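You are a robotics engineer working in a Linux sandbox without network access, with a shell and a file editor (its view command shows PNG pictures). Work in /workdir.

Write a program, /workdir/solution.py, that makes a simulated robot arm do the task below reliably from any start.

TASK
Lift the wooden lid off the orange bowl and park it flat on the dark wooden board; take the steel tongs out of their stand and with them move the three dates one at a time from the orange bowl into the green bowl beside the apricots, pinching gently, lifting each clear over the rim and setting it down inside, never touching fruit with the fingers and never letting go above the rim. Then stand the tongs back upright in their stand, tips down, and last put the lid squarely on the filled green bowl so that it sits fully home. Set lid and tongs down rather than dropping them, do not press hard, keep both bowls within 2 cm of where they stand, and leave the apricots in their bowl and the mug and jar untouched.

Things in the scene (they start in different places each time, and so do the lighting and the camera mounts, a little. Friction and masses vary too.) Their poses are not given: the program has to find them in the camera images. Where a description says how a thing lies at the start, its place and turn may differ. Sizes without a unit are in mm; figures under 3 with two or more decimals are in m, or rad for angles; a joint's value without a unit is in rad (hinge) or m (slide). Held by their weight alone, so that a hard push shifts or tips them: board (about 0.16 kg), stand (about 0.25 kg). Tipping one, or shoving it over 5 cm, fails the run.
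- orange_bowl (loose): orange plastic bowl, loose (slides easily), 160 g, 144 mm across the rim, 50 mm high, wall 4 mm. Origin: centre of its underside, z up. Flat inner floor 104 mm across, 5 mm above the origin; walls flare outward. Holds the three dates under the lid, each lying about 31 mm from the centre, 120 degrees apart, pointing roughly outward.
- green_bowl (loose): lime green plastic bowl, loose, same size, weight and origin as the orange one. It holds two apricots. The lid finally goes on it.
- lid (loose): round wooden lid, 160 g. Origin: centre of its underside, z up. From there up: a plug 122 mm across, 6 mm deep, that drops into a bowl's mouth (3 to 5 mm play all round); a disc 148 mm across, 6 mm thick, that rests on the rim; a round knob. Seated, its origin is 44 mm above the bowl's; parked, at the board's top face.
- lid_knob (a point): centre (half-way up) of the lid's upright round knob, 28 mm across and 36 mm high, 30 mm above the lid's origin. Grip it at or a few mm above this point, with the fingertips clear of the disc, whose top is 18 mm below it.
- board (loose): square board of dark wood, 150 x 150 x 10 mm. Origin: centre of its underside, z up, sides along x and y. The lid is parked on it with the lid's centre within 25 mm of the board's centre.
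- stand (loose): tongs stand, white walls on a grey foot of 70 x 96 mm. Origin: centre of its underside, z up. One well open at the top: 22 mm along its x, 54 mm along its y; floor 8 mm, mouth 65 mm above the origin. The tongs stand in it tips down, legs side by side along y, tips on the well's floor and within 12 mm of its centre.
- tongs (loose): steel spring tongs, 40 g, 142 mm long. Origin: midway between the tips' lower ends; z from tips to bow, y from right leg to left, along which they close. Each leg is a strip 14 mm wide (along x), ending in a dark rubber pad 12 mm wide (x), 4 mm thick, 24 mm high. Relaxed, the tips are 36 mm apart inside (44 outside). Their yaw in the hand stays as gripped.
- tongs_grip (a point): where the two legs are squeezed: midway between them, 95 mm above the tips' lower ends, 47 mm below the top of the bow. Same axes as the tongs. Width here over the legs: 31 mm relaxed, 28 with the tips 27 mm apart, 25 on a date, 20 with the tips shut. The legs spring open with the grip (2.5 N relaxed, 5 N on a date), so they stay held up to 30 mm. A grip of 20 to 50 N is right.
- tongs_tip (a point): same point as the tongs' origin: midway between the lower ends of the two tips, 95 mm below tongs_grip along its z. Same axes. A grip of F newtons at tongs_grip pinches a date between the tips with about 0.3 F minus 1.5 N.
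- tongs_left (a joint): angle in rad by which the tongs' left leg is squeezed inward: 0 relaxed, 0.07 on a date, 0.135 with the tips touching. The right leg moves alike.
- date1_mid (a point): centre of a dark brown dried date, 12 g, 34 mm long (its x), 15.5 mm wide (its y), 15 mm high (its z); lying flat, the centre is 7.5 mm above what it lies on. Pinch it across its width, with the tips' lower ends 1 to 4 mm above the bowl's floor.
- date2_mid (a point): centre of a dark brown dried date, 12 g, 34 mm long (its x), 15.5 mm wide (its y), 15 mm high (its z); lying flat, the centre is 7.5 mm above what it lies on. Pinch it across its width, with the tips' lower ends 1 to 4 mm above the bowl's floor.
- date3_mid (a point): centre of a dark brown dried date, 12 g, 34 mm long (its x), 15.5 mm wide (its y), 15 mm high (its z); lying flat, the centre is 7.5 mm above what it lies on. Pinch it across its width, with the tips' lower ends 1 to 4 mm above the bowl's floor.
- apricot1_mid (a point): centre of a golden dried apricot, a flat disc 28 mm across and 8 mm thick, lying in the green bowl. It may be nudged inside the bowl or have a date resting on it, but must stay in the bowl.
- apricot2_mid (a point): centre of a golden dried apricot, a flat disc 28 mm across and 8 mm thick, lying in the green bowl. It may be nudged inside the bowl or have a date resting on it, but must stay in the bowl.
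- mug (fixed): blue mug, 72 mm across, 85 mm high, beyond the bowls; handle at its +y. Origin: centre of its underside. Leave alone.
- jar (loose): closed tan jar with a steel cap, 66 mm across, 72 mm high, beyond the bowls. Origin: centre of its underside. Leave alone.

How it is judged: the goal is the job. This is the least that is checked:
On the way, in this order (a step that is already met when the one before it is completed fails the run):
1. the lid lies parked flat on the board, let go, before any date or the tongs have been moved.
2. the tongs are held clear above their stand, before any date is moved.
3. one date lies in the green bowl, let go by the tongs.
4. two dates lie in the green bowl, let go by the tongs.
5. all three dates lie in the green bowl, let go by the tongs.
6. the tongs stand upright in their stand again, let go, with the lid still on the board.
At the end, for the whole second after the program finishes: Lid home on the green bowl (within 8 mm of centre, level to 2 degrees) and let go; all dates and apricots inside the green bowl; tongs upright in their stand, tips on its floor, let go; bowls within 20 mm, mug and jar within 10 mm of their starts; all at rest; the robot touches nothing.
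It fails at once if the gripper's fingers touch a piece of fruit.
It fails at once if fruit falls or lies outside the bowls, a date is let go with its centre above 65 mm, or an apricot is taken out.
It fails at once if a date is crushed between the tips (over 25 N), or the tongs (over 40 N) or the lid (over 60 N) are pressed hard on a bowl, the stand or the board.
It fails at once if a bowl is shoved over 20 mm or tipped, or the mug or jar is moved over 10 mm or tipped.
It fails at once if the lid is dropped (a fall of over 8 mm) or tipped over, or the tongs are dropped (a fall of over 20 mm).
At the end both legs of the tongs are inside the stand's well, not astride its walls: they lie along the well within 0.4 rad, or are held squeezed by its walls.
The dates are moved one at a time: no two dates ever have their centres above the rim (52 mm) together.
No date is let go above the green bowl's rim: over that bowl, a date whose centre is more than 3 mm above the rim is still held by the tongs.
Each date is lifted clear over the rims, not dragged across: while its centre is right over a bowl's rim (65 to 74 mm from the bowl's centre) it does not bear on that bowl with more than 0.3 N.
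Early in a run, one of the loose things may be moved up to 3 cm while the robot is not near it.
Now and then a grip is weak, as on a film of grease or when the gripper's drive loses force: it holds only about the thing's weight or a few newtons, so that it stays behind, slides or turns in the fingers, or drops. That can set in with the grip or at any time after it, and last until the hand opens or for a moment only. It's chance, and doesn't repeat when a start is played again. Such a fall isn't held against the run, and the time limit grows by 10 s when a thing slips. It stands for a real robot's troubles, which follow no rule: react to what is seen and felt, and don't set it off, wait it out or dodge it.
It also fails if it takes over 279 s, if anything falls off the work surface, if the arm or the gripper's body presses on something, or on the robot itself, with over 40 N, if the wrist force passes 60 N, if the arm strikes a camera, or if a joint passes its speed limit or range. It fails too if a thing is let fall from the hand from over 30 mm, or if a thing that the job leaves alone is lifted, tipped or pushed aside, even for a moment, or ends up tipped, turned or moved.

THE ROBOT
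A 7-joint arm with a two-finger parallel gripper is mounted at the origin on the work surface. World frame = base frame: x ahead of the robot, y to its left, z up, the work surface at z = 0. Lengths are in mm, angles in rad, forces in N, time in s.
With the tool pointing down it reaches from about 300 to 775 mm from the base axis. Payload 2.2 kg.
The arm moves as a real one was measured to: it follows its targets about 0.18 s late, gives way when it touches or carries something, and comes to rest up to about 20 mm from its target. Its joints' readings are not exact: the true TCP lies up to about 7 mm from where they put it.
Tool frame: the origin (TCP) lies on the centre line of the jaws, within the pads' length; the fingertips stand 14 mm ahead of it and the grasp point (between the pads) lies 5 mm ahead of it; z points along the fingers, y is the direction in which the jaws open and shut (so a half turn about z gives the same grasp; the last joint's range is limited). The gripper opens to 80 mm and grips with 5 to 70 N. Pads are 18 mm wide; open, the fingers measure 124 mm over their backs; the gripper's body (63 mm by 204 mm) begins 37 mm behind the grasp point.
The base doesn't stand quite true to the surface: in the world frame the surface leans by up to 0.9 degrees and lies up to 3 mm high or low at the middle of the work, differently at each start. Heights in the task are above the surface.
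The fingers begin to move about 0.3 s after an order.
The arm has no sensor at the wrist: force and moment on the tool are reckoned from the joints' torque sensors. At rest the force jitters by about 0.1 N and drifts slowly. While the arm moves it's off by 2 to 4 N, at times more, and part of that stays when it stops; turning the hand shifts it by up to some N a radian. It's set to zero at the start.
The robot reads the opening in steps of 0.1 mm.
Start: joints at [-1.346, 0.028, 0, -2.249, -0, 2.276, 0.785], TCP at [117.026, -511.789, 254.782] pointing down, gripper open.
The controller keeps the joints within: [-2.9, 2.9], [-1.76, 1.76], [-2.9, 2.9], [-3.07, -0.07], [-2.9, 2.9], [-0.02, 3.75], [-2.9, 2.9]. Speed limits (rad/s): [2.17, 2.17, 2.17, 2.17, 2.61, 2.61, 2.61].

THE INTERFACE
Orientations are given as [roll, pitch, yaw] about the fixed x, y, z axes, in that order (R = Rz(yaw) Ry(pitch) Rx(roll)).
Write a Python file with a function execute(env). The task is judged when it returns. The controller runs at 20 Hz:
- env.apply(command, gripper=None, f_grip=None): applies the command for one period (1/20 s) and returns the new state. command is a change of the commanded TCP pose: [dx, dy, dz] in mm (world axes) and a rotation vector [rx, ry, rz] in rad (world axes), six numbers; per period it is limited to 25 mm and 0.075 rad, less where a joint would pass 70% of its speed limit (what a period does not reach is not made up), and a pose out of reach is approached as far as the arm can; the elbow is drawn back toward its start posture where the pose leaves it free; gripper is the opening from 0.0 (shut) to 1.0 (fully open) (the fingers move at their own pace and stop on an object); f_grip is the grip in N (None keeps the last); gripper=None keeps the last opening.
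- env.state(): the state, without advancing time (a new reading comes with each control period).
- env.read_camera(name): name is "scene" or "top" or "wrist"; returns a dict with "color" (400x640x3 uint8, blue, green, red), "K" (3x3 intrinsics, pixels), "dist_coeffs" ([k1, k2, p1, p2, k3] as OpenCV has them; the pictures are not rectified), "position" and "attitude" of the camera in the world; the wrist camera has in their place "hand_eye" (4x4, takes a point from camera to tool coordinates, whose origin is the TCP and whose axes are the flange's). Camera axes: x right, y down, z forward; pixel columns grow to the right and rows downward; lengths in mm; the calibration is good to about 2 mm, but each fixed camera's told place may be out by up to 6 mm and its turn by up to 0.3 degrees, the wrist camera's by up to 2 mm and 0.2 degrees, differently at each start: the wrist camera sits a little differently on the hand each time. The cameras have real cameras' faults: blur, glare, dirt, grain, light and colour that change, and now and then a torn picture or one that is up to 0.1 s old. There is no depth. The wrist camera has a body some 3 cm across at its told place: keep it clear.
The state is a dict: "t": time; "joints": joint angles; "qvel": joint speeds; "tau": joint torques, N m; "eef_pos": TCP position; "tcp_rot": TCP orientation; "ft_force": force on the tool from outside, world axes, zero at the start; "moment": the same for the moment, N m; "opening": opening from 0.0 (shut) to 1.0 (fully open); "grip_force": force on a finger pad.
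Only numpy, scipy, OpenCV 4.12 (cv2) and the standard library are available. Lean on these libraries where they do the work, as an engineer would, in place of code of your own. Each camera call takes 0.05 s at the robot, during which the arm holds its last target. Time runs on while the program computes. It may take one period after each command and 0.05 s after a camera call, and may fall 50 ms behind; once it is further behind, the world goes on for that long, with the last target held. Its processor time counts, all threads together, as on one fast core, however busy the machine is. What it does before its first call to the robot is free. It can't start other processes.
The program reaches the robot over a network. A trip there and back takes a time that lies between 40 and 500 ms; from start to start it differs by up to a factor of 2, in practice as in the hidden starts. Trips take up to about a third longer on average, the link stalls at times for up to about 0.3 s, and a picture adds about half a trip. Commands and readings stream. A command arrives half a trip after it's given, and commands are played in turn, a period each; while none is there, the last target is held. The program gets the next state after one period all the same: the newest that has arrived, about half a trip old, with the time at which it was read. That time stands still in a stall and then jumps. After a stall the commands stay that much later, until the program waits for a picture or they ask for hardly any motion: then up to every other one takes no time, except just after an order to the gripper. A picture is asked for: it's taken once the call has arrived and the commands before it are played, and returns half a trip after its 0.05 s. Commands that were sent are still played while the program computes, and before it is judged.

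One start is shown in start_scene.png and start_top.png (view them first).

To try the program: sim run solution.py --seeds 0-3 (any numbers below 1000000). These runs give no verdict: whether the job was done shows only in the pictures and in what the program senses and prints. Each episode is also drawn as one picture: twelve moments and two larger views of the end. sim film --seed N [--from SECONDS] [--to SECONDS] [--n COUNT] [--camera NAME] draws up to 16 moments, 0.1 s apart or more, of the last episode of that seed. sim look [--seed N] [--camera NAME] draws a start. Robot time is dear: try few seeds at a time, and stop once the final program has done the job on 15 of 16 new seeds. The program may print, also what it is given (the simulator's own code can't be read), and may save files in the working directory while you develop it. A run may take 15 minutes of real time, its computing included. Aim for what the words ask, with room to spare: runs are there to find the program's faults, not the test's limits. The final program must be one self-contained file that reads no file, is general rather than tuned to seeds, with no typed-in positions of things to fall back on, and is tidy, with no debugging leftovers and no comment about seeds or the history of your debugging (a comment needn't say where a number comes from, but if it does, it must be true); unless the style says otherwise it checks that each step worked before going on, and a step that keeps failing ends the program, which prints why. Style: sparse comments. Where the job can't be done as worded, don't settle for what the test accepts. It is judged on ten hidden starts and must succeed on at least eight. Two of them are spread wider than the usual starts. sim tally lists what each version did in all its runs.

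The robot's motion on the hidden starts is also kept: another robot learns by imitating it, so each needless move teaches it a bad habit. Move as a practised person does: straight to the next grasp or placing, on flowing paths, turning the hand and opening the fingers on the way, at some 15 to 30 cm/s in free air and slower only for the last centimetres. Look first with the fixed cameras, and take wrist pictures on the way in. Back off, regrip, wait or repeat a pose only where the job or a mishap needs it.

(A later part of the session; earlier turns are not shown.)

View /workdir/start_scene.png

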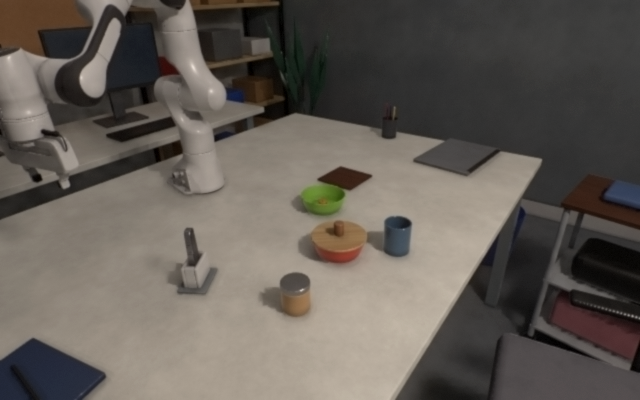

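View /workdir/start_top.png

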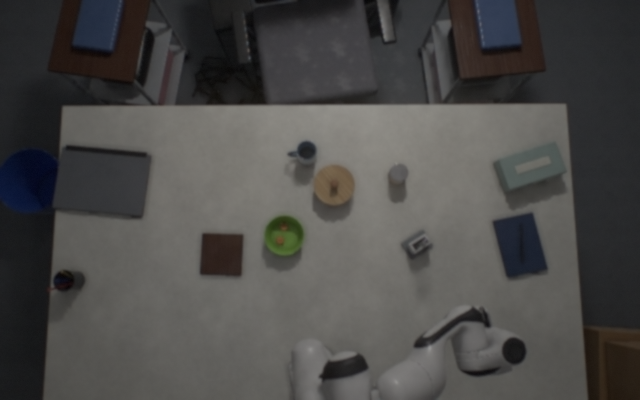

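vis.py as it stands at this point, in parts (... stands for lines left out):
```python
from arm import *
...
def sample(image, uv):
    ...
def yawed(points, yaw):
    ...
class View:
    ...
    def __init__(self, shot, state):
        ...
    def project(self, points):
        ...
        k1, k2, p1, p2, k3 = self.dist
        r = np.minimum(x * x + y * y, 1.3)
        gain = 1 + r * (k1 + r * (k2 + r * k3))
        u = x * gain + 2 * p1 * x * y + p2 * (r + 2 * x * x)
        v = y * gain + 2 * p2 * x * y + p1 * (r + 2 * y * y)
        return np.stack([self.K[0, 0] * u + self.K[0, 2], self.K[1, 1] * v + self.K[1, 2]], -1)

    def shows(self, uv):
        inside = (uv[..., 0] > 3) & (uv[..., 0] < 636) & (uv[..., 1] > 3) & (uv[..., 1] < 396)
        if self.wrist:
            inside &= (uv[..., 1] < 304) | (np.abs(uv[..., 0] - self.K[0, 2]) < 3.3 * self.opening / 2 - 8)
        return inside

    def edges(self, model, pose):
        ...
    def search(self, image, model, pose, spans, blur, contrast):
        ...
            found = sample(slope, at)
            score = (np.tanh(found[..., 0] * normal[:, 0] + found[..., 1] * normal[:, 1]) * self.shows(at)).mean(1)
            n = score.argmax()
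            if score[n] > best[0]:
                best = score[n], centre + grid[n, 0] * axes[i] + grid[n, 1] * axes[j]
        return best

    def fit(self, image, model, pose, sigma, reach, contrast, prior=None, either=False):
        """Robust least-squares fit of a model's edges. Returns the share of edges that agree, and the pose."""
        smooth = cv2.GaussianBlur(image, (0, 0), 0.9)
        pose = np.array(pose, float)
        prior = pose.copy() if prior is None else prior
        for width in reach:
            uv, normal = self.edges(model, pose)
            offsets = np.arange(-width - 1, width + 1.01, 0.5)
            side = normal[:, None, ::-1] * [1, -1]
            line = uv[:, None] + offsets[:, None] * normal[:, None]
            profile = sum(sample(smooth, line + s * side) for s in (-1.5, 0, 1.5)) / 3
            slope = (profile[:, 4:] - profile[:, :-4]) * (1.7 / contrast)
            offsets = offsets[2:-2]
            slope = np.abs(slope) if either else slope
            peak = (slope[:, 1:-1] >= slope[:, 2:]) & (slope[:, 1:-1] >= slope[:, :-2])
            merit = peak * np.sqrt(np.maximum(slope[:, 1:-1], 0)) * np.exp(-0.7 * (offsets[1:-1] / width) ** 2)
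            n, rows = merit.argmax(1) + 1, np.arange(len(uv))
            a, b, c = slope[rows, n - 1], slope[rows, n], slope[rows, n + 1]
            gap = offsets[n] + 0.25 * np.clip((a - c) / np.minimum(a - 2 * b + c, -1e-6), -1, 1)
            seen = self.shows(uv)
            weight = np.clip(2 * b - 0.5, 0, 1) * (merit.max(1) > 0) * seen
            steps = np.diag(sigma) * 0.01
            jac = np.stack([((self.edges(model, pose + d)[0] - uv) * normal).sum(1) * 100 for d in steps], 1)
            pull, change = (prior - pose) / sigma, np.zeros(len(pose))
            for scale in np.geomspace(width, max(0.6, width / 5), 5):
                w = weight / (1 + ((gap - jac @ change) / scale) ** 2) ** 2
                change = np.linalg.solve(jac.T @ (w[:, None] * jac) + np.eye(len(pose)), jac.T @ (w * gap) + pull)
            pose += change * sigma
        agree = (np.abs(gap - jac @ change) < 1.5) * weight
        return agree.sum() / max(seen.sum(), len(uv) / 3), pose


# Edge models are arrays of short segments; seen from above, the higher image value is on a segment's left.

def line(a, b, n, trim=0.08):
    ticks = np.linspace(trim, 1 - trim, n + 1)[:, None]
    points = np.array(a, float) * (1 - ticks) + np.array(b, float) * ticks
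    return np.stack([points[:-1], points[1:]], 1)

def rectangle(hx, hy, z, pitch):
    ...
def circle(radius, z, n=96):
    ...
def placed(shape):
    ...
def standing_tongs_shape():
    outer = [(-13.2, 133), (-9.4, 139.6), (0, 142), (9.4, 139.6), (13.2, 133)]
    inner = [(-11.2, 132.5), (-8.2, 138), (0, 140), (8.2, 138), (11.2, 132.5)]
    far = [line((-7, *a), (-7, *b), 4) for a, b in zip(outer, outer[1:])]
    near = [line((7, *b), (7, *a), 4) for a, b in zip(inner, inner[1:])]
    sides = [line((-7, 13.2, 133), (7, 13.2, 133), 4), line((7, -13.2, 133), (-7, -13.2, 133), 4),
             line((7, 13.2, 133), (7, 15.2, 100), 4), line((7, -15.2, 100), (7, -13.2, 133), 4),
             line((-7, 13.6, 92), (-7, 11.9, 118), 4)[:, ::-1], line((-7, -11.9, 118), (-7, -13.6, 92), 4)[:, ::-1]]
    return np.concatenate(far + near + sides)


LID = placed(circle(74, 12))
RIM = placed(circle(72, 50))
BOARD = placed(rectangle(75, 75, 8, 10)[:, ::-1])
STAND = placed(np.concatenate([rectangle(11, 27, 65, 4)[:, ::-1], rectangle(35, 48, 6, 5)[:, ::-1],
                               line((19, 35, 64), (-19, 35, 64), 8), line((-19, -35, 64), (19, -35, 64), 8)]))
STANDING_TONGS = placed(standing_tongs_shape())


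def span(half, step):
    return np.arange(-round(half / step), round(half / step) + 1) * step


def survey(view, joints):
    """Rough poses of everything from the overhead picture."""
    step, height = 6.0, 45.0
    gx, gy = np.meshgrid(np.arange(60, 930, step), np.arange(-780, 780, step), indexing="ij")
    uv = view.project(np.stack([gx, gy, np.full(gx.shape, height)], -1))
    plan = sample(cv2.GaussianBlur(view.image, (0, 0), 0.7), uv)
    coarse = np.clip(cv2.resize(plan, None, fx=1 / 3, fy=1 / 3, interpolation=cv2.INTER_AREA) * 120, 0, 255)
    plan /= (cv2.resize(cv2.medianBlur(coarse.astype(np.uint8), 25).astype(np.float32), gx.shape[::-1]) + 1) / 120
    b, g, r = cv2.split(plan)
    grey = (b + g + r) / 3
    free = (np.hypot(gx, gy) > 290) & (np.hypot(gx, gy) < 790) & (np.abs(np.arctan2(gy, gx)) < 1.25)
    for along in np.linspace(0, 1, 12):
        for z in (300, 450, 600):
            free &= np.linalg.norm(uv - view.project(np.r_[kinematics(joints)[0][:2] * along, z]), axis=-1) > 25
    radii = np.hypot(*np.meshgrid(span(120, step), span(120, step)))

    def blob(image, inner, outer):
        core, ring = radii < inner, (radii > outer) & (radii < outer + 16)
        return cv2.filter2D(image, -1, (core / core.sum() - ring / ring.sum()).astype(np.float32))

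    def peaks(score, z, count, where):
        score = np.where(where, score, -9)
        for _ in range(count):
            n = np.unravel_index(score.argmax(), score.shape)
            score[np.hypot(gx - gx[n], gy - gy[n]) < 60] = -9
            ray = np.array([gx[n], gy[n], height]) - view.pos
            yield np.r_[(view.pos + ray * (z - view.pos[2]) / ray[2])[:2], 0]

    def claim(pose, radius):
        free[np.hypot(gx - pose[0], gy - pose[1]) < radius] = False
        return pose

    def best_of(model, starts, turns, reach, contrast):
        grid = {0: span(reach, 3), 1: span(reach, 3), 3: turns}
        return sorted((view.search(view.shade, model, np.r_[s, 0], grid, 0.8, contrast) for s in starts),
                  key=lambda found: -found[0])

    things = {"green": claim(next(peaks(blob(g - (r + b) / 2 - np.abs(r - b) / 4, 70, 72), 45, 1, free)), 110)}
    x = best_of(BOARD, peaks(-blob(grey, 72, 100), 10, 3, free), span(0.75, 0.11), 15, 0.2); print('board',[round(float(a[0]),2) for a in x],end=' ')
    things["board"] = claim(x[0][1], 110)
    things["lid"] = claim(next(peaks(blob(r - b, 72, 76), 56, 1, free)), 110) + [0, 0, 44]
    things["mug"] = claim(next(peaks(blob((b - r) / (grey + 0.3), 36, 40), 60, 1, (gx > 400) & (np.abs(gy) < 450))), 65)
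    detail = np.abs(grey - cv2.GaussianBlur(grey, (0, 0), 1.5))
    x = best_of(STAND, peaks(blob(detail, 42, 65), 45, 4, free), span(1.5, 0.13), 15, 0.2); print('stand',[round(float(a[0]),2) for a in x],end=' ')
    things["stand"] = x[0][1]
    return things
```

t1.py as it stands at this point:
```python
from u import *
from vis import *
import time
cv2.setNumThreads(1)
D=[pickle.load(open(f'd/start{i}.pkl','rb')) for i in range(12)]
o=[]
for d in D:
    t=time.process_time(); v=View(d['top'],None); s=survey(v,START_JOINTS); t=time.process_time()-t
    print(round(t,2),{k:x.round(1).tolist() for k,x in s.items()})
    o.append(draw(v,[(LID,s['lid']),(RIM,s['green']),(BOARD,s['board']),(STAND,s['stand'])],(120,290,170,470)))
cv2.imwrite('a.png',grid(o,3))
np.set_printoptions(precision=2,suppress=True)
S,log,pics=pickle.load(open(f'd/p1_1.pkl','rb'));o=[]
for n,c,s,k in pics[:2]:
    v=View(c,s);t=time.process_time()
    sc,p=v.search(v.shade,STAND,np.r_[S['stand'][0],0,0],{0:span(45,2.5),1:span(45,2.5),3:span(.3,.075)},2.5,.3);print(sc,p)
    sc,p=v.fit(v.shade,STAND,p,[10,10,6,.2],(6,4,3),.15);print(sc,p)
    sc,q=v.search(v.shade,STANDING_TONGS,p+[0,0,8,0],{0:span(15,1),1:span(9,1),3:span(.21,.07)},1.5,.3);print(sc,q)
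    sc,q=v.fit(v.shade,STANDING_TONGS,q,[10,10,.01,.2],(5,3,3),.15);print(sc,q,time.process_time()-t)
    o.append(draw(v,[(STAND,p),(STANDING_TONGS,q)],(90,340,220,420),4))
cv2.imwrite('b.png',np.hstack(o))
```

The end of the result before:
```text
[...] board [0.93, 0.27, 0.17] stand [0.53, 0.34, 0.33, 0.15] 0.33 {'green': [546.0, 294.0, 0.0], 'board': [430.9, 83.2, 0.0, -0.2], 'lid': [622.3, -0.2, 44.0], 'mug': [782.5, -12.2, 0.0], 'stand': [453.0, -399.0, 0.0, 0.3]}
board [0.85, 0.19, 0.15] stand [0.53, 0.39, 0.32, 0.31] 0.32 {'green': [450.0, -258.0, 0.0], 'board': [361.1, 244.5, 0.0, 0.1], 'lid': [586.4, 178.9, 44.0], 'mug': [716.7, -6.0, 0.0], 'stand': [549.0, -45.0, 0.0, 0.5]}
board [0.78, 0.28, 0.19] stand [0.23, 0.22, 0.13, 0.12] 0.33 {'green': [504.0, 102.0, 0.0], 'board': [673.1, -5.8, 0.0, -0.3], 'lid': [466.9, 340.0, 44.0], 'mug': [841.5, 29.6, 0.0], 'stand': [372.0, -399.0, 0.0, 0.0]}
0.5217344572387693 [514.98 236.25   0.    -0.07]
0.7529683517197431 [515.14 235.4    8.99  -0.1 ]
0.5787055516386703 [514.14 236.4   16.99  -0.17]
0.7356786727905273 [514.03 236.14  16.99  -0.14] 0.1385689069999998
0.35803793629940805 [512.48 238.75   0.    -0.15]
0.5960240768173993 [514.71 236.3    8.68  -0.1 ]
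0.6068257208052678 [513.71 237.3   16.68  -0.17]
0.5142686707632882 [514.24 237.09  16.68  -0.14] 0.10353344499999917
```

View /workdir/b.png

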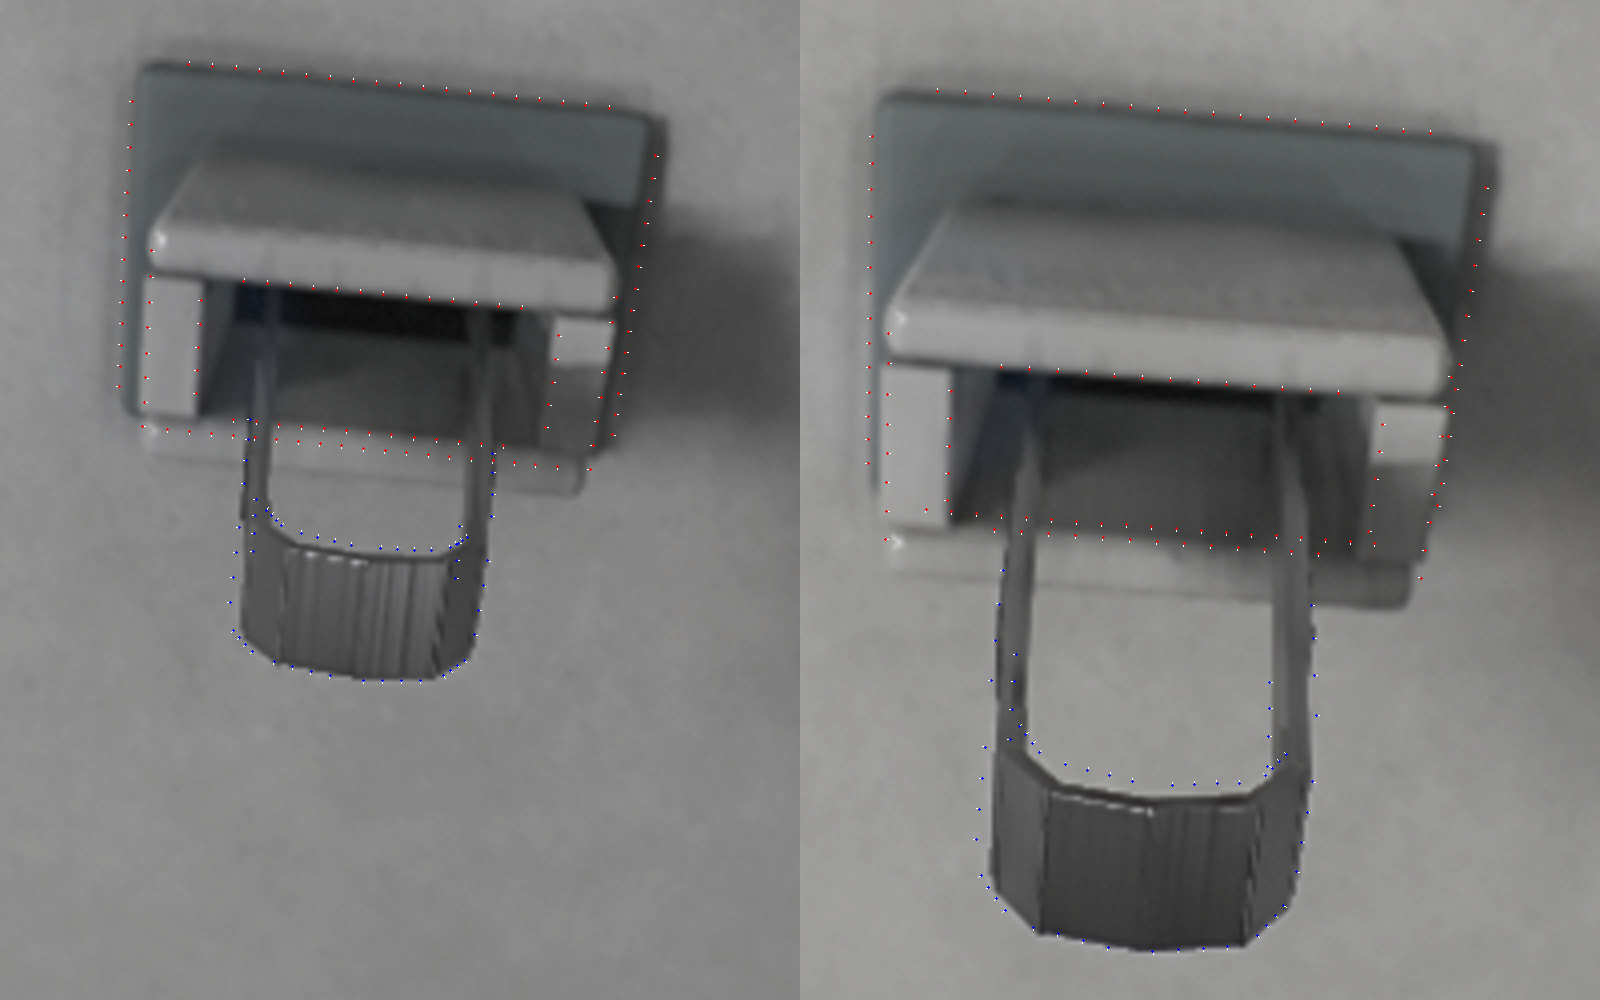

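```bash
cd /workdir; python3 - <<'E'
s=open('vis.py').read()
a=s.index('    def fit(self'); b=s.index('# Edge models are')
s=s[:a]+'''    def match(self, smooth, model, pose, width, contrast, either):
        """Distance from each model edge point to the picture's edge along its normal, and its weight."""
        uv, normal = self.edges(model, pose)
        offsets = np.arange(-width - 1, width + 1.01, 0.5)
        across = uv[:, None] + offsets[:, None] * normal[:, None]
        side = normal[:, None, ::-1] * [1, -1]
        profile = sum(sample(smooth, across + s * side) for s in (-1.5, 0, 1.5)) / 3
        slope, offsets = (profile[:, 4:] - profile[:, :-4]) * (1.7 / contrast), offsets[2:-2]
        slope = np.abs(slope) if either else slope
        peak = (slope[:, 1:-1] >= slope[:, 2:]) & (slope[:, 1:-1] >= slope[:, :-2])
        merit = peak * np.sqrt(np.maximum(slope[:, 1:-1], 0)) * np.exp(-0.7 * (offsets[1:-1] / width) ** 2)
        n, rows = merit.argmax(1) + 1, np.arange(len(uv))
        a, b, c = slope[rows, n - 1], slope[rows, n], slope[rows, n + 1]
        gap = offsets[n] + 0.25 * np.clip((a - c) / np.minimum(a - 2 * b + c, -1e-6), -1, 1)
        weight = np.clip(2 * b - 0.5, 0, 1) * (merit.max(1) > 0)
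        nudges = 0.001 * np.eye(len(pose))
        jac = np.stack([((self.edges(model, pose + d)[0] - uv) * normal).sum(1) * 1000 for d in nudges], 1)
        seen = self.shows(uv)
        return gap[seen], weight[seen], jac[seen]


def fit(views, channel, model, pose, sigma, widths, contrast, either=False):
    """Robust fit of a model's edges to one or more views. Returns the share of edges that agree, and the pose."""
    smooth = [cv2.GaussianBlur(getattr(view, channel), (0, 0), 0.9) for view in views]
    prior, pose, sigma = np.array(pose, float), np.array(pose, float), np.array(sigma)
    for width in widths:
        found = [view.match(image, model, pose, width, contrast, either) for view, image in zip(views, smooth)]
        gap, weight, jac = map(np.concatenate, zip(*found))
        jac, change = jac * sigma, np.zeros(len(pose))
        for scale in np.geomspace(width, max(1.0, width / 4), 5):
            w = weight / (1 + ((gap - jac @ change) / scale) ** 2) ** 2
            change = np.linalg.solve(jac.T @ (w[:, None] * jac) + np.eye(len(pose)),
                                     jac.T @ (w * gap) + (prior - pose) / sigma)
        pose += change * sigma
    return ((np.abs(gap - jac @ change) < 1.5) * weight).sum() / max(len(gap), 25), pose


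'''+s[b:]
a=s.index('STAND = placed'); b=s.index('STANDING_TONGS =')
s=s[:a]+'''MOUTH = np.concatenate([rectangle(11, 27, 65, 2.5)[:, ::-1],
                        line((19, 35, 64.5), (-11, 35, 64.5), 10), line((-11, -35, 64.5), (19, -35, 64.5), 10)])
FOOT = np.concatenate([line((-20, 48, 6), (35, 48, 6), 12), line((35, 48, 0), (35, -48, 0), 20),
                       line((35, -48, 6), (-20, -48, 6), 12)])
STAND, STAND_MOUTH = placed(np.concatenate([MOUTH, FOOT])), placed(MOUTH)
'''+s[b:]
a=s.index("    x = best_of(STAND"); b=s.index('    return things')
s=s[:a]+'''    x = sorted((match_stand(view, start) for start in peaks(blob(detail, 42, 65), 45, 5, free)), key=lambda f:-f[0]); print('stand',[round(float(a[0]),2) for a in x],end=' ')
    things["stand"] = x[0][1]
'''+s[b:]
s=s.replace('def survey(','''def match_stand(view, start):
    """Correlates a drawing of the stand, at every turn, with the overhead picture around a start point."""
    boxes = [(35, 48, 0, 8, 0.5), (19, 35, 8, 65, 0.65), (19, 35, 65, 65, 1.15), (11, 27, 65, 65, 0.3),
             (7, 13, 140, 150, 0.5)]
    corner = np.round(view.project(start + [0, 0, 40])).astype(int) - 19
    around = cv2.getRectSubPix(view.grey, (54, 54), (corner[0] + 18.5, corner[1] + 18.5))
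    best = (-1, None)
    for yaw in np.arange(-np.pi / 2, np.pi / 2, np.pi / 24):
        drawing = np.ones((114, 114), np.float32)
        for hx, hy, low, high, tone in boxes:
            box = np.array([[x, y, z] for x in (-hx, hx) for y in (-hy, hy) for z in (low, high)])
            pixels = (view.project(yawed(box, yaw) + start) - corner) * 3 + 1
            cv2.fillConvexPoly(drawing, cv2.convexHull(np.round(pixels).astype(np.int32)), tone)
        drawing = cv2.GaussianBlur(drawing, (0, 0), 3)[1::3, 1::3]
        score = cv2.matchTemplate(around, *[np.ascontiguousarray(drawing)], cv2.TM_CCOEFF_NORMED)
        detail = cv2.matchTemplate(sharpen(around), sharpen(drawing), cv2.TM_CCOEFF_NORMED)
        _, top, _, at = cv2.minMaxLoc((score + detail) / 2)
        if top > best[0]:
            best = top, np.r_[view.ground(view.project(start) + at - 8, 0), yaw]
    return best


def sharpen(image):
    return cv2.GaussianBlur(image, (0, 0), 0.8) - cv2.GaussianBlur(image, (0, 0), 2)


def survey(''')
s=s.replace('''    def shows(''','''    def ground(self, uv, z):
        ray = self.rot @ np.r_[cv2.undistortPoints(np.array([[uv]], float), self.K, self.dist).ravel(), 1]
        return self.pos + ray * (z - self.pos[2]) / ray[2]

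    def shows(''')
open('vis.py','w').write(s)
s=open('t1.py').read()
a=s.index("    sc,p=v.fit(v.shade,STAND")
s=s[:a]+'''    sc,p=fit([v],'grey',STAND_MOUTH,p,[10,10,6,.2],(6,4,3),.1);print(sc,p);V.append(v)
sc,p=fit(V,'grey',STAND_MOUTH,p,[10,10,6,.2],(6,4,3),.1);print('both',sc,p)
for v in V:
    sc,q=v.search(v.shade,STANDING_TONGS,p+[0,0,8,0],{0:span(15,1),1:span(9,1),3:span(.21,.07)},1.5,.3);print(sc,q)
    sc,q=fit([v],'grey',STANDING_TONGS,q,[10,10,.01,.2],(5,3,3),.15);print(sc,q,time.process_time()-t)
    o.append(draw(v,[(STAND,p),(STANDING_TONGS,q)],(90,340,220,420),4))
print(fit(V,'grey',STANDING_TONGS,q,[10,10,5,.2],(5,3,3),.15))
cv2.imwrite('b.png',np.hstack(o))
for f in (0,1):
  S,log,pics=pickle.load(open(f'd/p1_{f}.pkl','rb'))
  for nm,M,ch,z in (('lid',LID,'warm',44),('green',RIM,'green',0)):
    V=[View(c,s) for n,c,s,k in pics if n==nm]
    for v in V:
        m=M if nm=='green' else M
        sc,p=v.search(getattr(v,ch),m,np.r_[S[nm][0],z],{0:span(45,3),1:span(45,3),2:[-8,0,8]},4,.25)
        s2,p=fit([v],ch,m,p,[10,10,10],(10,5,3),.15);print(nm,round(sc,2),round(s2,2),p)
    print('  both',fit(V,ch,m,p,[10,10,10],(5,3),.15))
'''
s=s.replace("'rb'));o=[]","'rb'));o=[];V=[]")
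open('t1.py','w').write(s)
E
export OMP_NUM_THREADS=1 OPENBLAS_NUM_THREADS=1;python3 t1.py | cut -c1-260
```

View /workdir/b.png

```text
board [0.86, 0.25, 0.17] stand [0.79, 0.42, 0.34, 0.31, 0.3] 0.93 {'green': [522.0, -432.0, 0.0], 'board': [593.9, 186.8, 0.0, 0.0], 'lid': [574.2, -41.9, 44.0], 'mug': [722.4, -65.7, 0.0], 'stand': [449.8, 349.4, 0.0, 0.9]}
board [0.55, 0.25, 0.18] stand [0.77, 0.44, 0.44, 0.42, 0.28] 0.9 {'green': [564.0, -384.0, 0.0], 'board': [608.7, 77.1, 0.0, -0.3], 'lid': [353.6, 357.7, 44.0], 'mug': [770.2, 41.3, 0.0], 'stand': [521.9, -187.3, 0.0, -0.4]}
board [0.92, 0.54, 0.23] stand [0.83, 0.43, 0.31, 0.26, 0.25] 0.98 {'green': [468.0, 168.0, 0.0], 'board': [529.2, 360.7, 0.0, 0.2], 'lid': [598.3, -47.8, 44.0], 'mug': [746.5, 59.4, 0.0], 'stand': [537.4, -399.0, 0.0, -0.1]}
board [0.95, 0.24, 0.24] stand [0.68, 0.39, 0.39, 0.37, 0.29] 0.93 {'green': [378.0, -294.0, 0.0], 'board': [663.9, 198.9, 0.0, -0.2], 'lid': [568.3, -203.0, 44.0], 'mug': [698.7, 11.7, 0.0], 'stand': [516.8, 239.3, 0.0, -0.1]}
board [0.93, 0.35, 0.17] stand [0.82, 0.47, 0.37, 0.35, 0.22] 0.94 {'green': [510.0, -426.0, 0.0], 'board': [358.3, 412.9, 0.0, -0.2], 'lid': [657.9, -137.4, 44.0], 'mug': [734.5, 29.6, 0.0], 'stand': [637.5, 219.2, 0.0, -0.3]}
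board [0.93, 0.36, 0.19] stand [0.76, 0.38, 0.36, 0.32, 0.2] 0.93 {'green': [426.0, -402.0, 0.0], 'board': [485.9, -152.0, 0.0, -0.1], 'lid': [598.5, 166.8, 44.0], 'mug': [752.7, 11.6, 0.0], 'stand': [536.1, 398.6, 0.0, 0.4]}
board [0.94, 0.34, 0.22] stand [0.85, 0.43, 0.29, 0.29, 0.27] 1.08 {'green': [504.0, 390.0, 0.0], 'board': [505.1, -393.4, 0.0, -0.1], 'lid': [455.0, 154.9, 44.0], 'mug': [734.4, 17.6, 0.0], 'stand': [593.1, -119.4, 0.0, 0.5]}
board [0.94, 0.34, 0.29] stand [0.86, 0.42, 0.42, 0.4, 0.29] 1.12 {'green': [378.0, 408.0, 0.0], 'board': [539.1, -215.9, 0.0, -0.2], 'lid': [454.8, 125.0, 44.0], 'mug': [746.1, 11.5, 0.0], 'stand': [448.3, -435.8, 0.0, -0.3]}
board [0.98, 0.41, 0.28] stand [0.8, 0.47, 0.35, 0.33, 0.31] 0.95 {'green': [456.0, -420.0, 0.0], 'board': [486.0, -170.9, 0.0, 0.2], 'lid': [562.6, 17.9, 44.0], 'mug': [710.9, -17.9, 0.0], 'stand': [459.3, 404.8, 0.0, 0.0]}
board [0.93, 0.27, 0.17] stand [0.83, 0.32, 0.28, 0.24, 0.18] 1.4 {'green': [546.0, 294.0, 0.0], 'board': [430.9, 83.2, 0.0, -0.2], 'lid': [622.3, -0.2, 44.0], 'mug': [782.5, -12.2, 0.0], 'stand': [454.2, -402.5, 0.0, 0.3]}
board [0.85, 0.19, 0.15] stand [0.81, 0.45, 0.4, 0.39, 0.29] 1.3 {'green': [450.0, -258.0, 0.0], 'board': [361.1, 244.5, 0.0, 0.1], 'lid': [586.4, 178.9, 44.0], 'mug': [716.7, -6.0, 0.0], 'stand': [550.1, -45.2, 0.0, 0.5]}
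board [0.78, 0.28, 0.19] stand [0.77, 0.46, 0.28, 0.25, 0.25] 0.89 {'green': [504.0, 102.0, 0.0], 'board': [673.1, -5.8, 0.0, -0.3], 'lid': [466.9, 340.0, 44.0], 'mug': [841.5, 29.6, 0.0], 'stand': [373.2, -399.0, 0.0, 0.0]}
0.5856280181968866 [512.48 236.25   0.    -0.07]
0.9903171 [515.27 235.78   9.51  -0.1 ]
0.517457339825784 [512.48 236.25   0.    -0.07]
0.86808044 [514.14 237.1    6.95  -0.1 ]
both 0.8146084 [515.22 236.28   9.74  -0.1 ]
0.5913695364742472 [514.22 236.28  17.74  -0.17]
0.6962312 [514.38 236.24  17.74  -0.15] 0.09677001000000018
0.5652449606764886 [514.22 237.28  17.74  -0.17]
0.48918453 [515.06 237.06  17.74  -0.15] 0.1304198500000009
(np.float32(0.5465875), array([512.39, 236.79,  14.36,  -0.15]))
lid 0.88 1.0 [579.22 -38.16  42.74]
lid 0.85 0.92 [579.04 -37.02  43.27]
  both (np.float32(0.8125), array([579.08, -37.76,  42.59]))
green 0.87 1.0 [ 521.58 -425.33   -2.49]
green 0.89 1.0 [ 520.54 -427.31   -1.97]
green 0.85 1.0 [ 521.54 -426.02   -1.45]
  both (np.float32(0.7804878), array([ 521.59, -425.94,   -1.57]))
lid 0.82 1.0 [ 562.46 -205.56   42.06]
lid 0.76 1.0 [ 562.5  -204.82   42.45]
  both (np.float32(1.0), array([ 562.48, -205.11,   42.35]))
green 0.75 1.0 [ 371.48 -295.35   -3.77]
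green 0.74 1.0 [ 371.55 -298.47   -3.5 ]
green 0.62 1.0 [ 372.31 -297.25   -3.24]
  both (np.float32(0.6458333), array([ 372.25, -297.28,   -3.05]))
```

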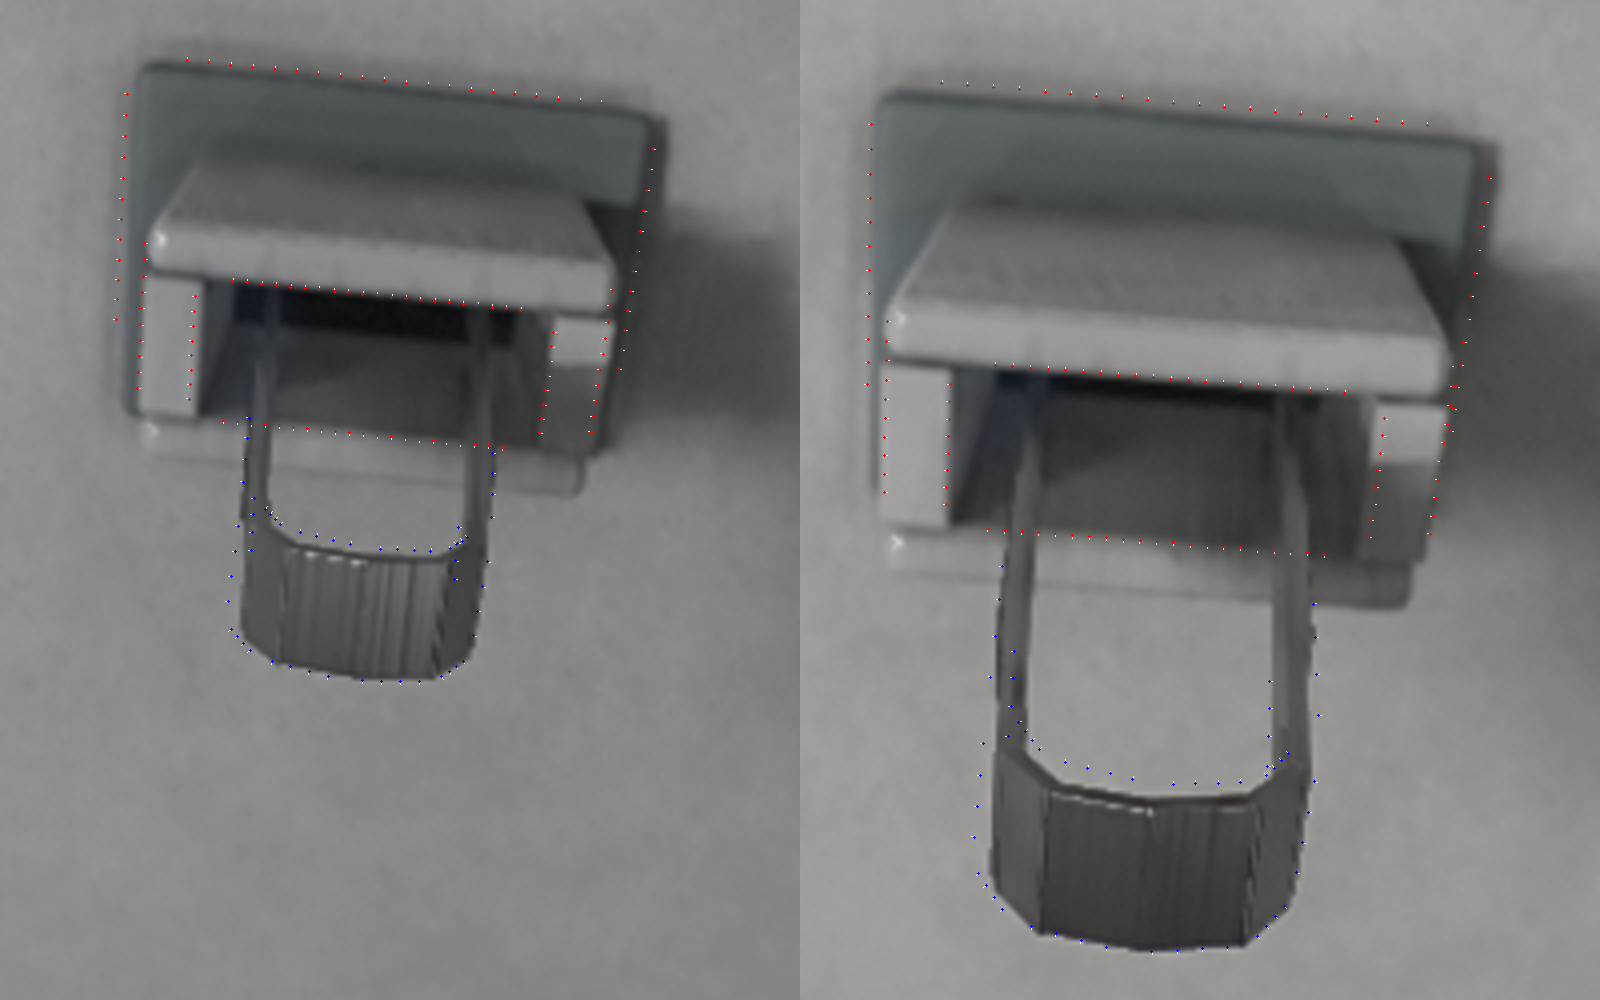

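```bash
cd /workdir; cat >> arm.py <<'E'


def progress(length, speed, ramp=0.55):
    """Share of a move done after each period: smooth speeding up, cruise, smooth slowing down."""
    ramp = min(ramp, max(0.25, np.sqrt(length / speed * ramp) * 1.15))
    box = np.ones(max(int(round(ramp / DT)), int(np.ceil(length / speed / DT))))
    bell = np.hanning(int(round(ramp / DT)) + 2)[1:-1]
    done = np.cumsum(np.convolve(box, bell))
    return done / done[-1]


def at_steps(done, start, count):
    return np.interp(np.arange(count) - start, np.arange(-1, len(done)), np.r_[0, done])
E
cat > dev.py <<'E'
import pickle, os, time
class Rec:
    def __init__(s,env): s.env=env; s.log=[]; s.pics=[]; s.notes=[]
    def state(s): return s.env.state()
    def apply(s,c,*a,**k):
        st=s.env.apply(c,*a,**k); s.log.append((c,a,st,s.tag() if hasattr(s,'tag') else None)); return st
    def read_camera(s,n):
        c=s.env.read_camera(n); s.pics.append((n,c,s.env.state(),len(s.log))); return c
    def save(s,pre):
        name=f"d/{pre}_{abs(int(s.pics[0][1]['position'][0]*100))%10000}.pkl"
        pickle.dump((s.log,s.pics,s.notes),open(name,'wb')); print('saved',name)
E
cat > p3.py <<'E'
import sys; sys.path.insert(0,'/workdir')
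from vis import *
from dev import Rec
np.set_printoptions(precision=2,suppress=True)
def execute(env):
    env=Rec(env)
    try: run(env)
    finally: env.save('p3')
def run(env):
    a=Arm(env); env.tag=lambda:(a.pos.copy(),a.yaw,a.point.copy())
    def look(n='wrist'):
        c=env.read_camera(n); a.state=env.state(); return View(c,a.state)
    def wait(n):
        for i in range(n): a.step(a.pos,a.yaw)
    def go(p,y,v=260,w=3):
        p=np.array(p,float);s,y0=a.pos.copy(),a.yaw
        mid=(s+p)[:2]/2;b=max(0,400-np.linalg.norm(mid))*np.r_[mid/np.linalg.norm(mid),0]*(np.linalg.norm((p-s)[:2])>150)
        for u in progress(max(np.linalg.norm(p-s),abs(y-y0)*v),v): a.step(s+(p-s)*u+b*4*u*(1-u),y0+(y-y0)*u)
        wait(w)
    def rep(n): print(n,round(a.state['t'],1),'err',a.error(np.r_[a.pos,a.yaw])*[1,1,1,1e3,1e3,1e3],'z',round(a.measured()[0][2],2),'F',a.state['ft_force'],'open',round(a.state['opening']*80,1),round(a.state['grip_force'],1))
    az=lambda p:np.arctan2(p[1],p[0])
    S=survey(look('top'),START_JOINTS);look('scene')
    lid=S['lid'];y=az(lid);a.order=(60/80,50)
    go([*lid[:2],185],y);v=look();rep('hover')
    sc,p=v.search(v.warm,LID,lid,{0:span(45,3),1:span(45,3),2:[0]},4,.25);sc,lid=fit([v],'warm',LID,p,[10,10,10],(10,5,3),.15);print('lid',sc,lid)
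    go(lid+[0,0,39],y,130);rep('knob');a.order=(0,50);look();wait(20);rep('gripped');look();a.load=1.6
    go([*lid[:2],215],y,200,0);b=S['board'];y=az(b);go([*b[:2],215],y,w=0);go([*b[:2],90],y);look();look('scene');look('top');rep('board hover')
    go([*b[:2],60],y,100,0);a.touching=True;go([*b[:2],36],y,25,10);rep('down');a.order=(60/80,50);wait(14);a.load=0;a.touching=False;look()
    go([*b[:2],225],y);v=look();print('parked',fit([v],'warm',LID,[*b[:2],10],[10,10,10],(20,10,5,3),.15))
    st=S['stand'];y=st[3];go([*st[:2],228],y);v=look();rep('stand hover')
    sc,p=v.search(v.shade,STAND,st,{0:span(45,2.5),1:span(45,2.5),3:span(.3,.075)},2.5,.3);sc,p=fit([v],'grey',STAND_MOUTH,p,[10,10,6,.2],(6,4,3),.1);print('stand',sc,p)
    sc,q=v.search(v.shade,STANDING_TONGS,p+[0,0,8,0],{0:span(12,1),1:span(9,1),3:span(.21,.07)},1.5,.3);sc,q=fit([v],'grey',STANDING_TONGS,q,[10,10,.01,.2],(5,3,3),.15);print('tongs',sc,q)
    y=q[3];go(q[:3]+[0,0,120],y,130);v2=look();rep('above');print(fit([v2],'grey',STAND_MOUTH,p,[10,10,6,.2],(8,4,3),.1),fit([v,v2],'grey',STAND_MOUTH,p,[10,10,6,.2],(8,4,3),.1))
    a.touching=True;go(q[:3]+[0,0,100],y,15,10);rep('palm');z=a.measured()[0][2];print('bow origin by touch',z+32-142);a.touching=False
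    go([*q[:2],z+3],y,30,10);rep('grasp');a.order=(28.5/80,30);wait(20);rep('held');look()
    go(a.pos+[0,0,110],y,150);look();rep('lifted');up=a.pos.copy();y0=y
    y=az(lid);go([*lid[:2],up[2]],y,w=0);go([*lid[:2],lid[2]-44+113+60],y);v=look();rep('bowl')
    for o,f in [(29.5,30),(28,30),(27,30),(26,30),(25,30),(0,20),(0,30),(0,50),(28.5,30)]:
        a.order=(o/80,f);wait(14);rep(f'open {o} {f}');look()
    go([*lid[:2],up[2]],y);g=S['green'];y=az(g);go([*g[:2],up[2]],y,w=0);go([*g[:2],175],y);look();go([*g[:2],up[2]],y,w=0)
    a.order=(27/80,30);go(up,y0,w=0);go(up-[0,0,35],y0);look();go(up-[0,0,100],y0,80,0);a.touching=True;go(up-[0,0,114],y0,25,10);rep('back');a.order=(60/80,30);wait(14);a.touching=False;go(up,y0);look()
E
sim run p3.py --seeds 0-2
```

```text
seed 0: ran (55.05 s, 0.67 s of it while the program computed)
  peaks (forces smoothed over 0.04 s; joint_speed as a share of its limit): {'wrist_N': 10.57, 'joint_speed': 0.36}
  printed:
    board [0.55, 0.25, 0.18] stand [0.77, 0.44, 0.44, 0.42, 0.28] hover 5.2 err [-0.84  1.06  0.4   5.83 -1.68  2.88] z 184.6 F [-9.21 -9.22 -0.53] open 59.9 0.0
    lid 1.0 [353.98 353.65  50.57]
    knob 6.6 err [-1.18 -1.49  0.79 -3.26  0.89  0.63] z 88.77 F [-8.52 -7.43 -0.44] open 59.9 0.0
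    gripped 7.8 err [-0.05 -0.28 -0.18 -0.99 -0.48 -0.32] z 89.74 F [-6.38 -7.23 -1.96] open 27.0 50.0
    board hover 12.8 err [-1.85 -0.65  0.69  0.21  5.6  -1.74] z 89.31 F [-9.59 -2.23 -1.23] open 27.0 50.0
    down 15.6 err [ -2.03  -0.62 -18.05  -1.6    8.72  -0.04] z 54.05 F [-11.36  -5.65   9.05] open 27.0 50.0
    parked (np.float32(1.0), array([612.61,  69.76,  16.05]))
    stand hover 20.1 err [-1.45 -1.63 -0.   -6.    2.32  1.3 ] z 228.0 F [-6.43  0.42 -0.06] open 59.9 0.0
    stand 0.7250209 [ 520.63 -195.41    8.8    -0.46]
    tongs 0.6487071 [ 520.37 -194.67   16.8    -0.5 ]
    above 21.6 err [-0.45 -0.18  1.14  1.28  1.29 -0.13] z 135.66 F [-5.45  0.72 -1.72] open 59.9 0.0
    (np.float32(0.65155745), array([ 521.57, -192.95,    6.81,   -0.46])) (np.float32(0.47224295), array([ 522.11, -194.92,   12.77,   -0.46]))
    palm 23.9 err [-1.1   0.38 -4.06  3.27  5.07 -0.34] z 120.86 F [-6.52 -1.08  1.82] open 59.9 0.0
    bow origin by touch 10.859576555618844
    grasp 25.2 err [ 0.56 -0.68  2.04 -0.41 -2.67 -0.68] z 121.82 F [-6.59 -0.78 -1.92] open 59.9 0.0
    held 26.2 err [ 0.61 -0.58  0.88 -0.55 -2.79 -1.07] z 122.98 F [-6.34 -1.6  -0.54] open 29.1 3.7
    lifted 28.3 err [ 1.23 -0.76  0.77 -1.62 -4.45 -1.11] z 233.09 F [-5.95 -0.02 -1.57] open 28.6 4.0
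    bowl 32.3 err [-1.68 -0.88  1.93 -1.32  0.65  0.41] z 177.64 F [-8.78 -7.38 -0.52] open 28.6 4.0
    open 29.5 30 33.0 err [-0.45 -0.13 -0.12 -0.33 -0.9  -0.08] z 179.69 F [-9.5  -7.55  0.22] open 29.5 3.2
    open 28 30 33.9 err [-0.11  0.11 -0.17  0.38 -1.41 -0.05] z 179.74 F [-8.63 -7.41 -0.04] open 28.2 4.5
    open 27 30 34.8 err [-0.14  0.14 -0.2   0.48 -1.31 -0.01] z 179.77 F [-7.92 -7.48  0.34] open 27.1 5.6
    open 26 30 35.8 err [-0.15  0.16 -0.18  0.55 -1.36  0.02] z 179.75 F [-7.96 -8.18 -0.37] open 26.2 7.1
    open 25 30 36.6 err [-0.17  0.18 -0.18  0.61 -1.33  0.04] z 179.75 F [-7.95 -7.87 -0.25] open 25.2 9.0
    open 0 20 37.5 err [-0.18  0.19 -0.18  0.66 -1.3   0.07] z 179.75 F [-7.48 -8.5   0.08] open 22.7 19.9
    open 0 30 38.4 err [-0.19  0.21 -0.18  0.71 -1.28  0.09] z 179.74 F [-7.34 -8.67  0.13] open 22.5 29.9
    open 0 50 39.2 err [-0.19  0.21 -0.18  0.74 -1.26  0.11] z 179.74 F [-7.44 -8.21 -0.13] open 22.1 49.8
    open 28.5 30 40.1 err [-0.2   0.22 -0.18  0.76 -1.24  0.1 ] z 179.74 F [-7.39 -7.84 -0.09] open 28.6 4.0
    back 51.6 err [-0.92 -0.47 -2.73 -1.36  2.95 -1.77] z 122.59 F [-6.29 -0.85  0.85] open 27.1 4.9
    saved d/p3_8872.pkl
seed 1: ran (53.47 s, 0.5 s of it while the program computed)
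  peaks (forces smoothed over 0.04 s; joint_speed as a share of its limit): {'wrist_N': 9.53, 'joint_speed': 0.34}
  printed:
    board [0.92, 0.54, 0.23] stand [0.83, 0.43, 0.31, 0.26, 0.25] hover 4.1 err [ 0.83  0.72  1.41  2.5  -6.69 -0.19] z 183.59 F [ 2.94  7.41 -2.01] open 59.9 0.0
    lid 1.0 [607.96 -60.49  45.41]
    knob 5.6 err [-1.08 -0.41  0.61 -0.74  2.35 -0.41] z 83.8 F [2.19 5.85 0.4 ] open 59.9 0.0
    gripped 6.7 err [-0.13 -0.24 -0.46  0.45  0.78 -0.97] z 84.87 F [ 0.09  6.66 -0.15] open 27.0 50.0
    board hover 11.8 err [-1.7  -1.2   0.59 -3.04  4.47 -0.35] z 89.41 F [ 1.31  7.43 -1.59] open 27.0 49.9
    down 14.6 err [ -2.01  -1.59 -15.49  -7.31   5.98   0.15] z 51.49 F [-1.5   7.98  7.81] open 27.0 49.9
    parked (np.float32(1.0), array([533.38, 359.39,  11.98]))
    stand hover 20.8 err [-0.09 -1.36  1.72 -5.25 -4.33 -1.58] z 226.28 F [1.16 4.33 1.7 ] open 59.9 0.0
    stand 0.71878076 [ 545.05 -420.02    8.32   -0.07]
    tongs 0.71300775 [ 545.49 -418.59   16.32   -0.09]
    above 22.3 err [-0.79  0.13  0.56  1.74  0.97 -1.04] z 135.76 F [2.24 5.75 0.42] open 59.9 0.0
    (np.float32(0.59739625), array([ 553.55, -421.16,   22.6 ,   -0.07])) (np.float32(0.5105263), array([ 545.16, -419.99,    8.83,   -0.07]))
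    palm 24.7 err [-1.94  0.78 -4.65  5.36  5.4   0.09] z 120.97 F [2.28 6.25 3.09] open 59.9 0.0
    bow origin by touch 10.970955261288651
    grasp 26.0 err [ 0.61 -0.93  2.36 -1.42 -1.44 -0.49] z 121.62 F [ 3.35  6.11 -0.88] open 59.9 0.0
    held 27.0 err [ 0.17 -0.71  0.84 -2.14 -1.33 -0.59] z 123.13 F [ 2.57  5.51 -1.45] open 28.6 4.4
    lifted 28.8 err [ 0.49 -0.79  1.17 -2.52 -2.52 -0.68] z 232.8 F [ 2.69  5.38 -1.47] open 28.6 4.0
    bowl 31.7 err [-0.99  0.16  1.53  2.74  1.19 -1.35] z 172.88 F [ 0.24  6.32 -0.23] open 28.6 4.0
    open 29.5 30 32.4 err [-0.03 -0.32  0.   -0.32  0.27  1.15] z 174.41 F [0.73 6.87 0.79] open 29.5 3.2
    open 28 30 33.3 err [ 0.26 -0.29 -0.03 -0.92 -1.04 -0.56] z 174.44 F [-0.14  5.85  0.75] open 28.2 4.6
    open 27 30 34.1 err [ 0.27 -0.29 -0.06 -0.96 -1.12 -0.56] z 174.46 F [-0.03  5.65  0.49] open 27.1 5.7
    open 26 30 34.9 err [ 0.27 -0.28 -0.06 -0.98 -1.18 -0.57] z 174.47 F [0.08 5.48 0.63] open 26.2 7.0
    open 25 30 35.8 err [ 0.28 -0.28 -0.06 -0.98 -1.22 -0.57] z 174.47 F [-0.26  5.4   0.89] open 25.2 8.9
    open 0 20 36.6 err [ 0.28 -0.28 -0.06 -0.98 -1.25 -0.57] z 174.47 F [-0.52  5.38  0.83] open 22.8 19.9
    open 0 30 37.4 err [ 0.28 -0.27 -0.06 -0.98 -1.26 -0.55] z 174.47 F [-0.36  5.25  0.81] open 22.5 29.9
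    open 0 50 38.2 err [ 0.29 -0.26 -0.06 -0.98 -1.27 -0.52] z 174.47 F [-0.21  5.41  0.59] open 22.1 49.8
    open 28.5 30 39.1 err [ 0.29 -0.27 -0.07 -0.97 -1.28 -0.55] z 174.48 F [0.19 5.53 1.  ] open 28.6 4.0
    back 50.1 err [-0.84  0.36 -2.86  4.95  4.1   0.5 ] z 122.84 F [1.67 4.   3.75] open 27.1 5.3
    saved d/p3_9522.pkl
seed 2: ran (52.14 s, 0.45 s of it while the program computed)
  peaks (forces smoothed over 0.04 s; joint_speed as a share of its limit): {'wrist_N': 8.6, 'joint_speed': 0.4}
  printed:
    board [0.95, 0.24, 0.24] stand [0.68, 0.39, 0.39, 0.37, 0.29] hover 3.8 err [ 0.78  0.76  0.93  2.69 -6.16 -0.91] z 184.07 F [-0.69  0.48  1.27] open 60.1 0.0
    lid 1.0 [ 563.95 -205.81   42.71]
    knob 5.2 err [-0.83 -0.07 -4.15  2.05  4.71 -0.8 ] z 85.86 F [-0.54 -0.17  0.91] open 59.9 0.0
    gripped 6.5 err [-0.53 -0.09  0.11 -0.14  0.34 -0.52] z 81.6 F [-0.24  0.63  0.98] open 27.0 50.0
    board hover 11.7 err [-1.07 -0.71  1.59 -1.41  3.1   0.07] z 88.41 F [-1.11  0.4  -1.39] open 27.0 50.0
    down 14.6 err [ -2.32  -0.8  -16.62  -0.73   7.87   0.06] z 52.62 F [-1.72  0.83  6.67] open 27.0 50.0
    parked (np.float32(1.0), array([668.4 , 194.  ,  14.14]))
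    stand hover 18.5 err [-0.59  0.41 -0.27 -0.99  2.54 -1.35] z 228.27 F [-0.07  0.68 -1.24] open 60.1 0.0
    stand 0.98717946 [513.48 235.28   8.91  -0.1 ]
    tongs 0.60714287 [513.05 235.67  16.91  -0.13]
    above 20.2 err [-1.17  0.05  1.87  0.44  0.38 -1.35] z 135.04 F [-0.96  0.84 -2.02] open 60.1 0.0
    (np.float32(0.6509904), array([513.39, 238.27,   6.16,  -0.09])) (np.float32(0.6972936), array([512.67, 235.51,   5.55,  -0.1 ]))
    palm 22.6 err [-1.66 -0.03 -4.66 -1.23  4.91 -1.27] z 121.57 F [ 0.66 -1.36  3.34] open 60.1 0.0
    bow origin by touch 11.56958081717164
    grasp 23.9 err [ 0.53  0.32  2.92  2.22 -2.48 -2.35] z 121.65 F [-1.25  0.28  1.76] open 60.1 0.0
    held 24.9 err [ 0.68  0.38  1.34  2.62 -3.24 -2.38] z 123.23 F [ 0.27 -0.71  1.28] open 28.6 4.5
    lifted 26.8 err [ 0.88  0.6   1.27  2.67 -4.97  0.21] z 233.3 F [-1.26 -2.52 -1.92] open 28.6 4.4
    bowl 30.1 err [-1.17  0.09  1.51  1.64  2.16 -0.76] z 170.2 F [ 0.09 -0.07 -0.47] open 28.6 4.4
    open 29.5 30 30.6 err [-0.74 -0.23  0.72  2.78  2.1  -0.39] z 170.99 F [-0.5  -0.19 -0.44] open 29.5 3.5
    open 28 30 31.9 err [-0.15 -0.16 -0.05  2.54  2.17 -0.05] z 171.76 F [ 0.81  0.74 -1.01] open 28.2 4.9
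    open 27 30 32.7 err [-0.1  -0.13 -0.09  2.46  1.96  0.05] z 171.8 F [ 0.15  0.44 -1.02] open 27.1 5.7
    open 26 30 33.6 err [-0.09 -0.17 -0.13  2.36  1.85 -0.  ] z 171.84 F [-0.28  0.38 -0.64] open 26.1 6.6
    open 25 30 34.5 err [-0.08 -0.21 -0.14  2.27  1.77 -0.03] z 171.85 F [ 0.33  0.07 -1.02] open 25.2 8.0
    open 0 20 35.4 err [-0.07 -0.21 -0.16  2.21  1.75 -0.04] z 171.87 F [ 0.27 -0.26 -1.42] open 22.7 19.9
    open 0 30 36.3 err [-0.07 -0.23 -0.18  2.16  1.74 -0.05] z 171.89 F [ 0.56 -0.11 -1.32] open 22.4 29.8
    open 0 50 37.1 err [-0.06 -0.24 -0.19  2.12  1.74 -0.04] z 171.9 F [ 0.71 -0.12 -1.26] open 22.1 49.7
    open 28.5 30 37.9 err [-0.05 -0.24 -0.19  2.06  1.74 -0.04] z 171.9 F [ 0.82 -0.16 -0.6 ] open 28.6 4.4
    back 48.7 err [-1.11 -1.2  -2.11 -4.09  5.4  -0.74] z 122.68 F [1.09 0.33 2.53] open 27.1 4.8
    saved d/p3_7692.pkl
seed 0 drawn, picture: /workdir/pics/film_19_0.png
seed 1 drawn, picture: /workdir/pics/film_19_1.png
seed 2 drawn, picture: /workdir/pics/film_19_2.png
3 run
```

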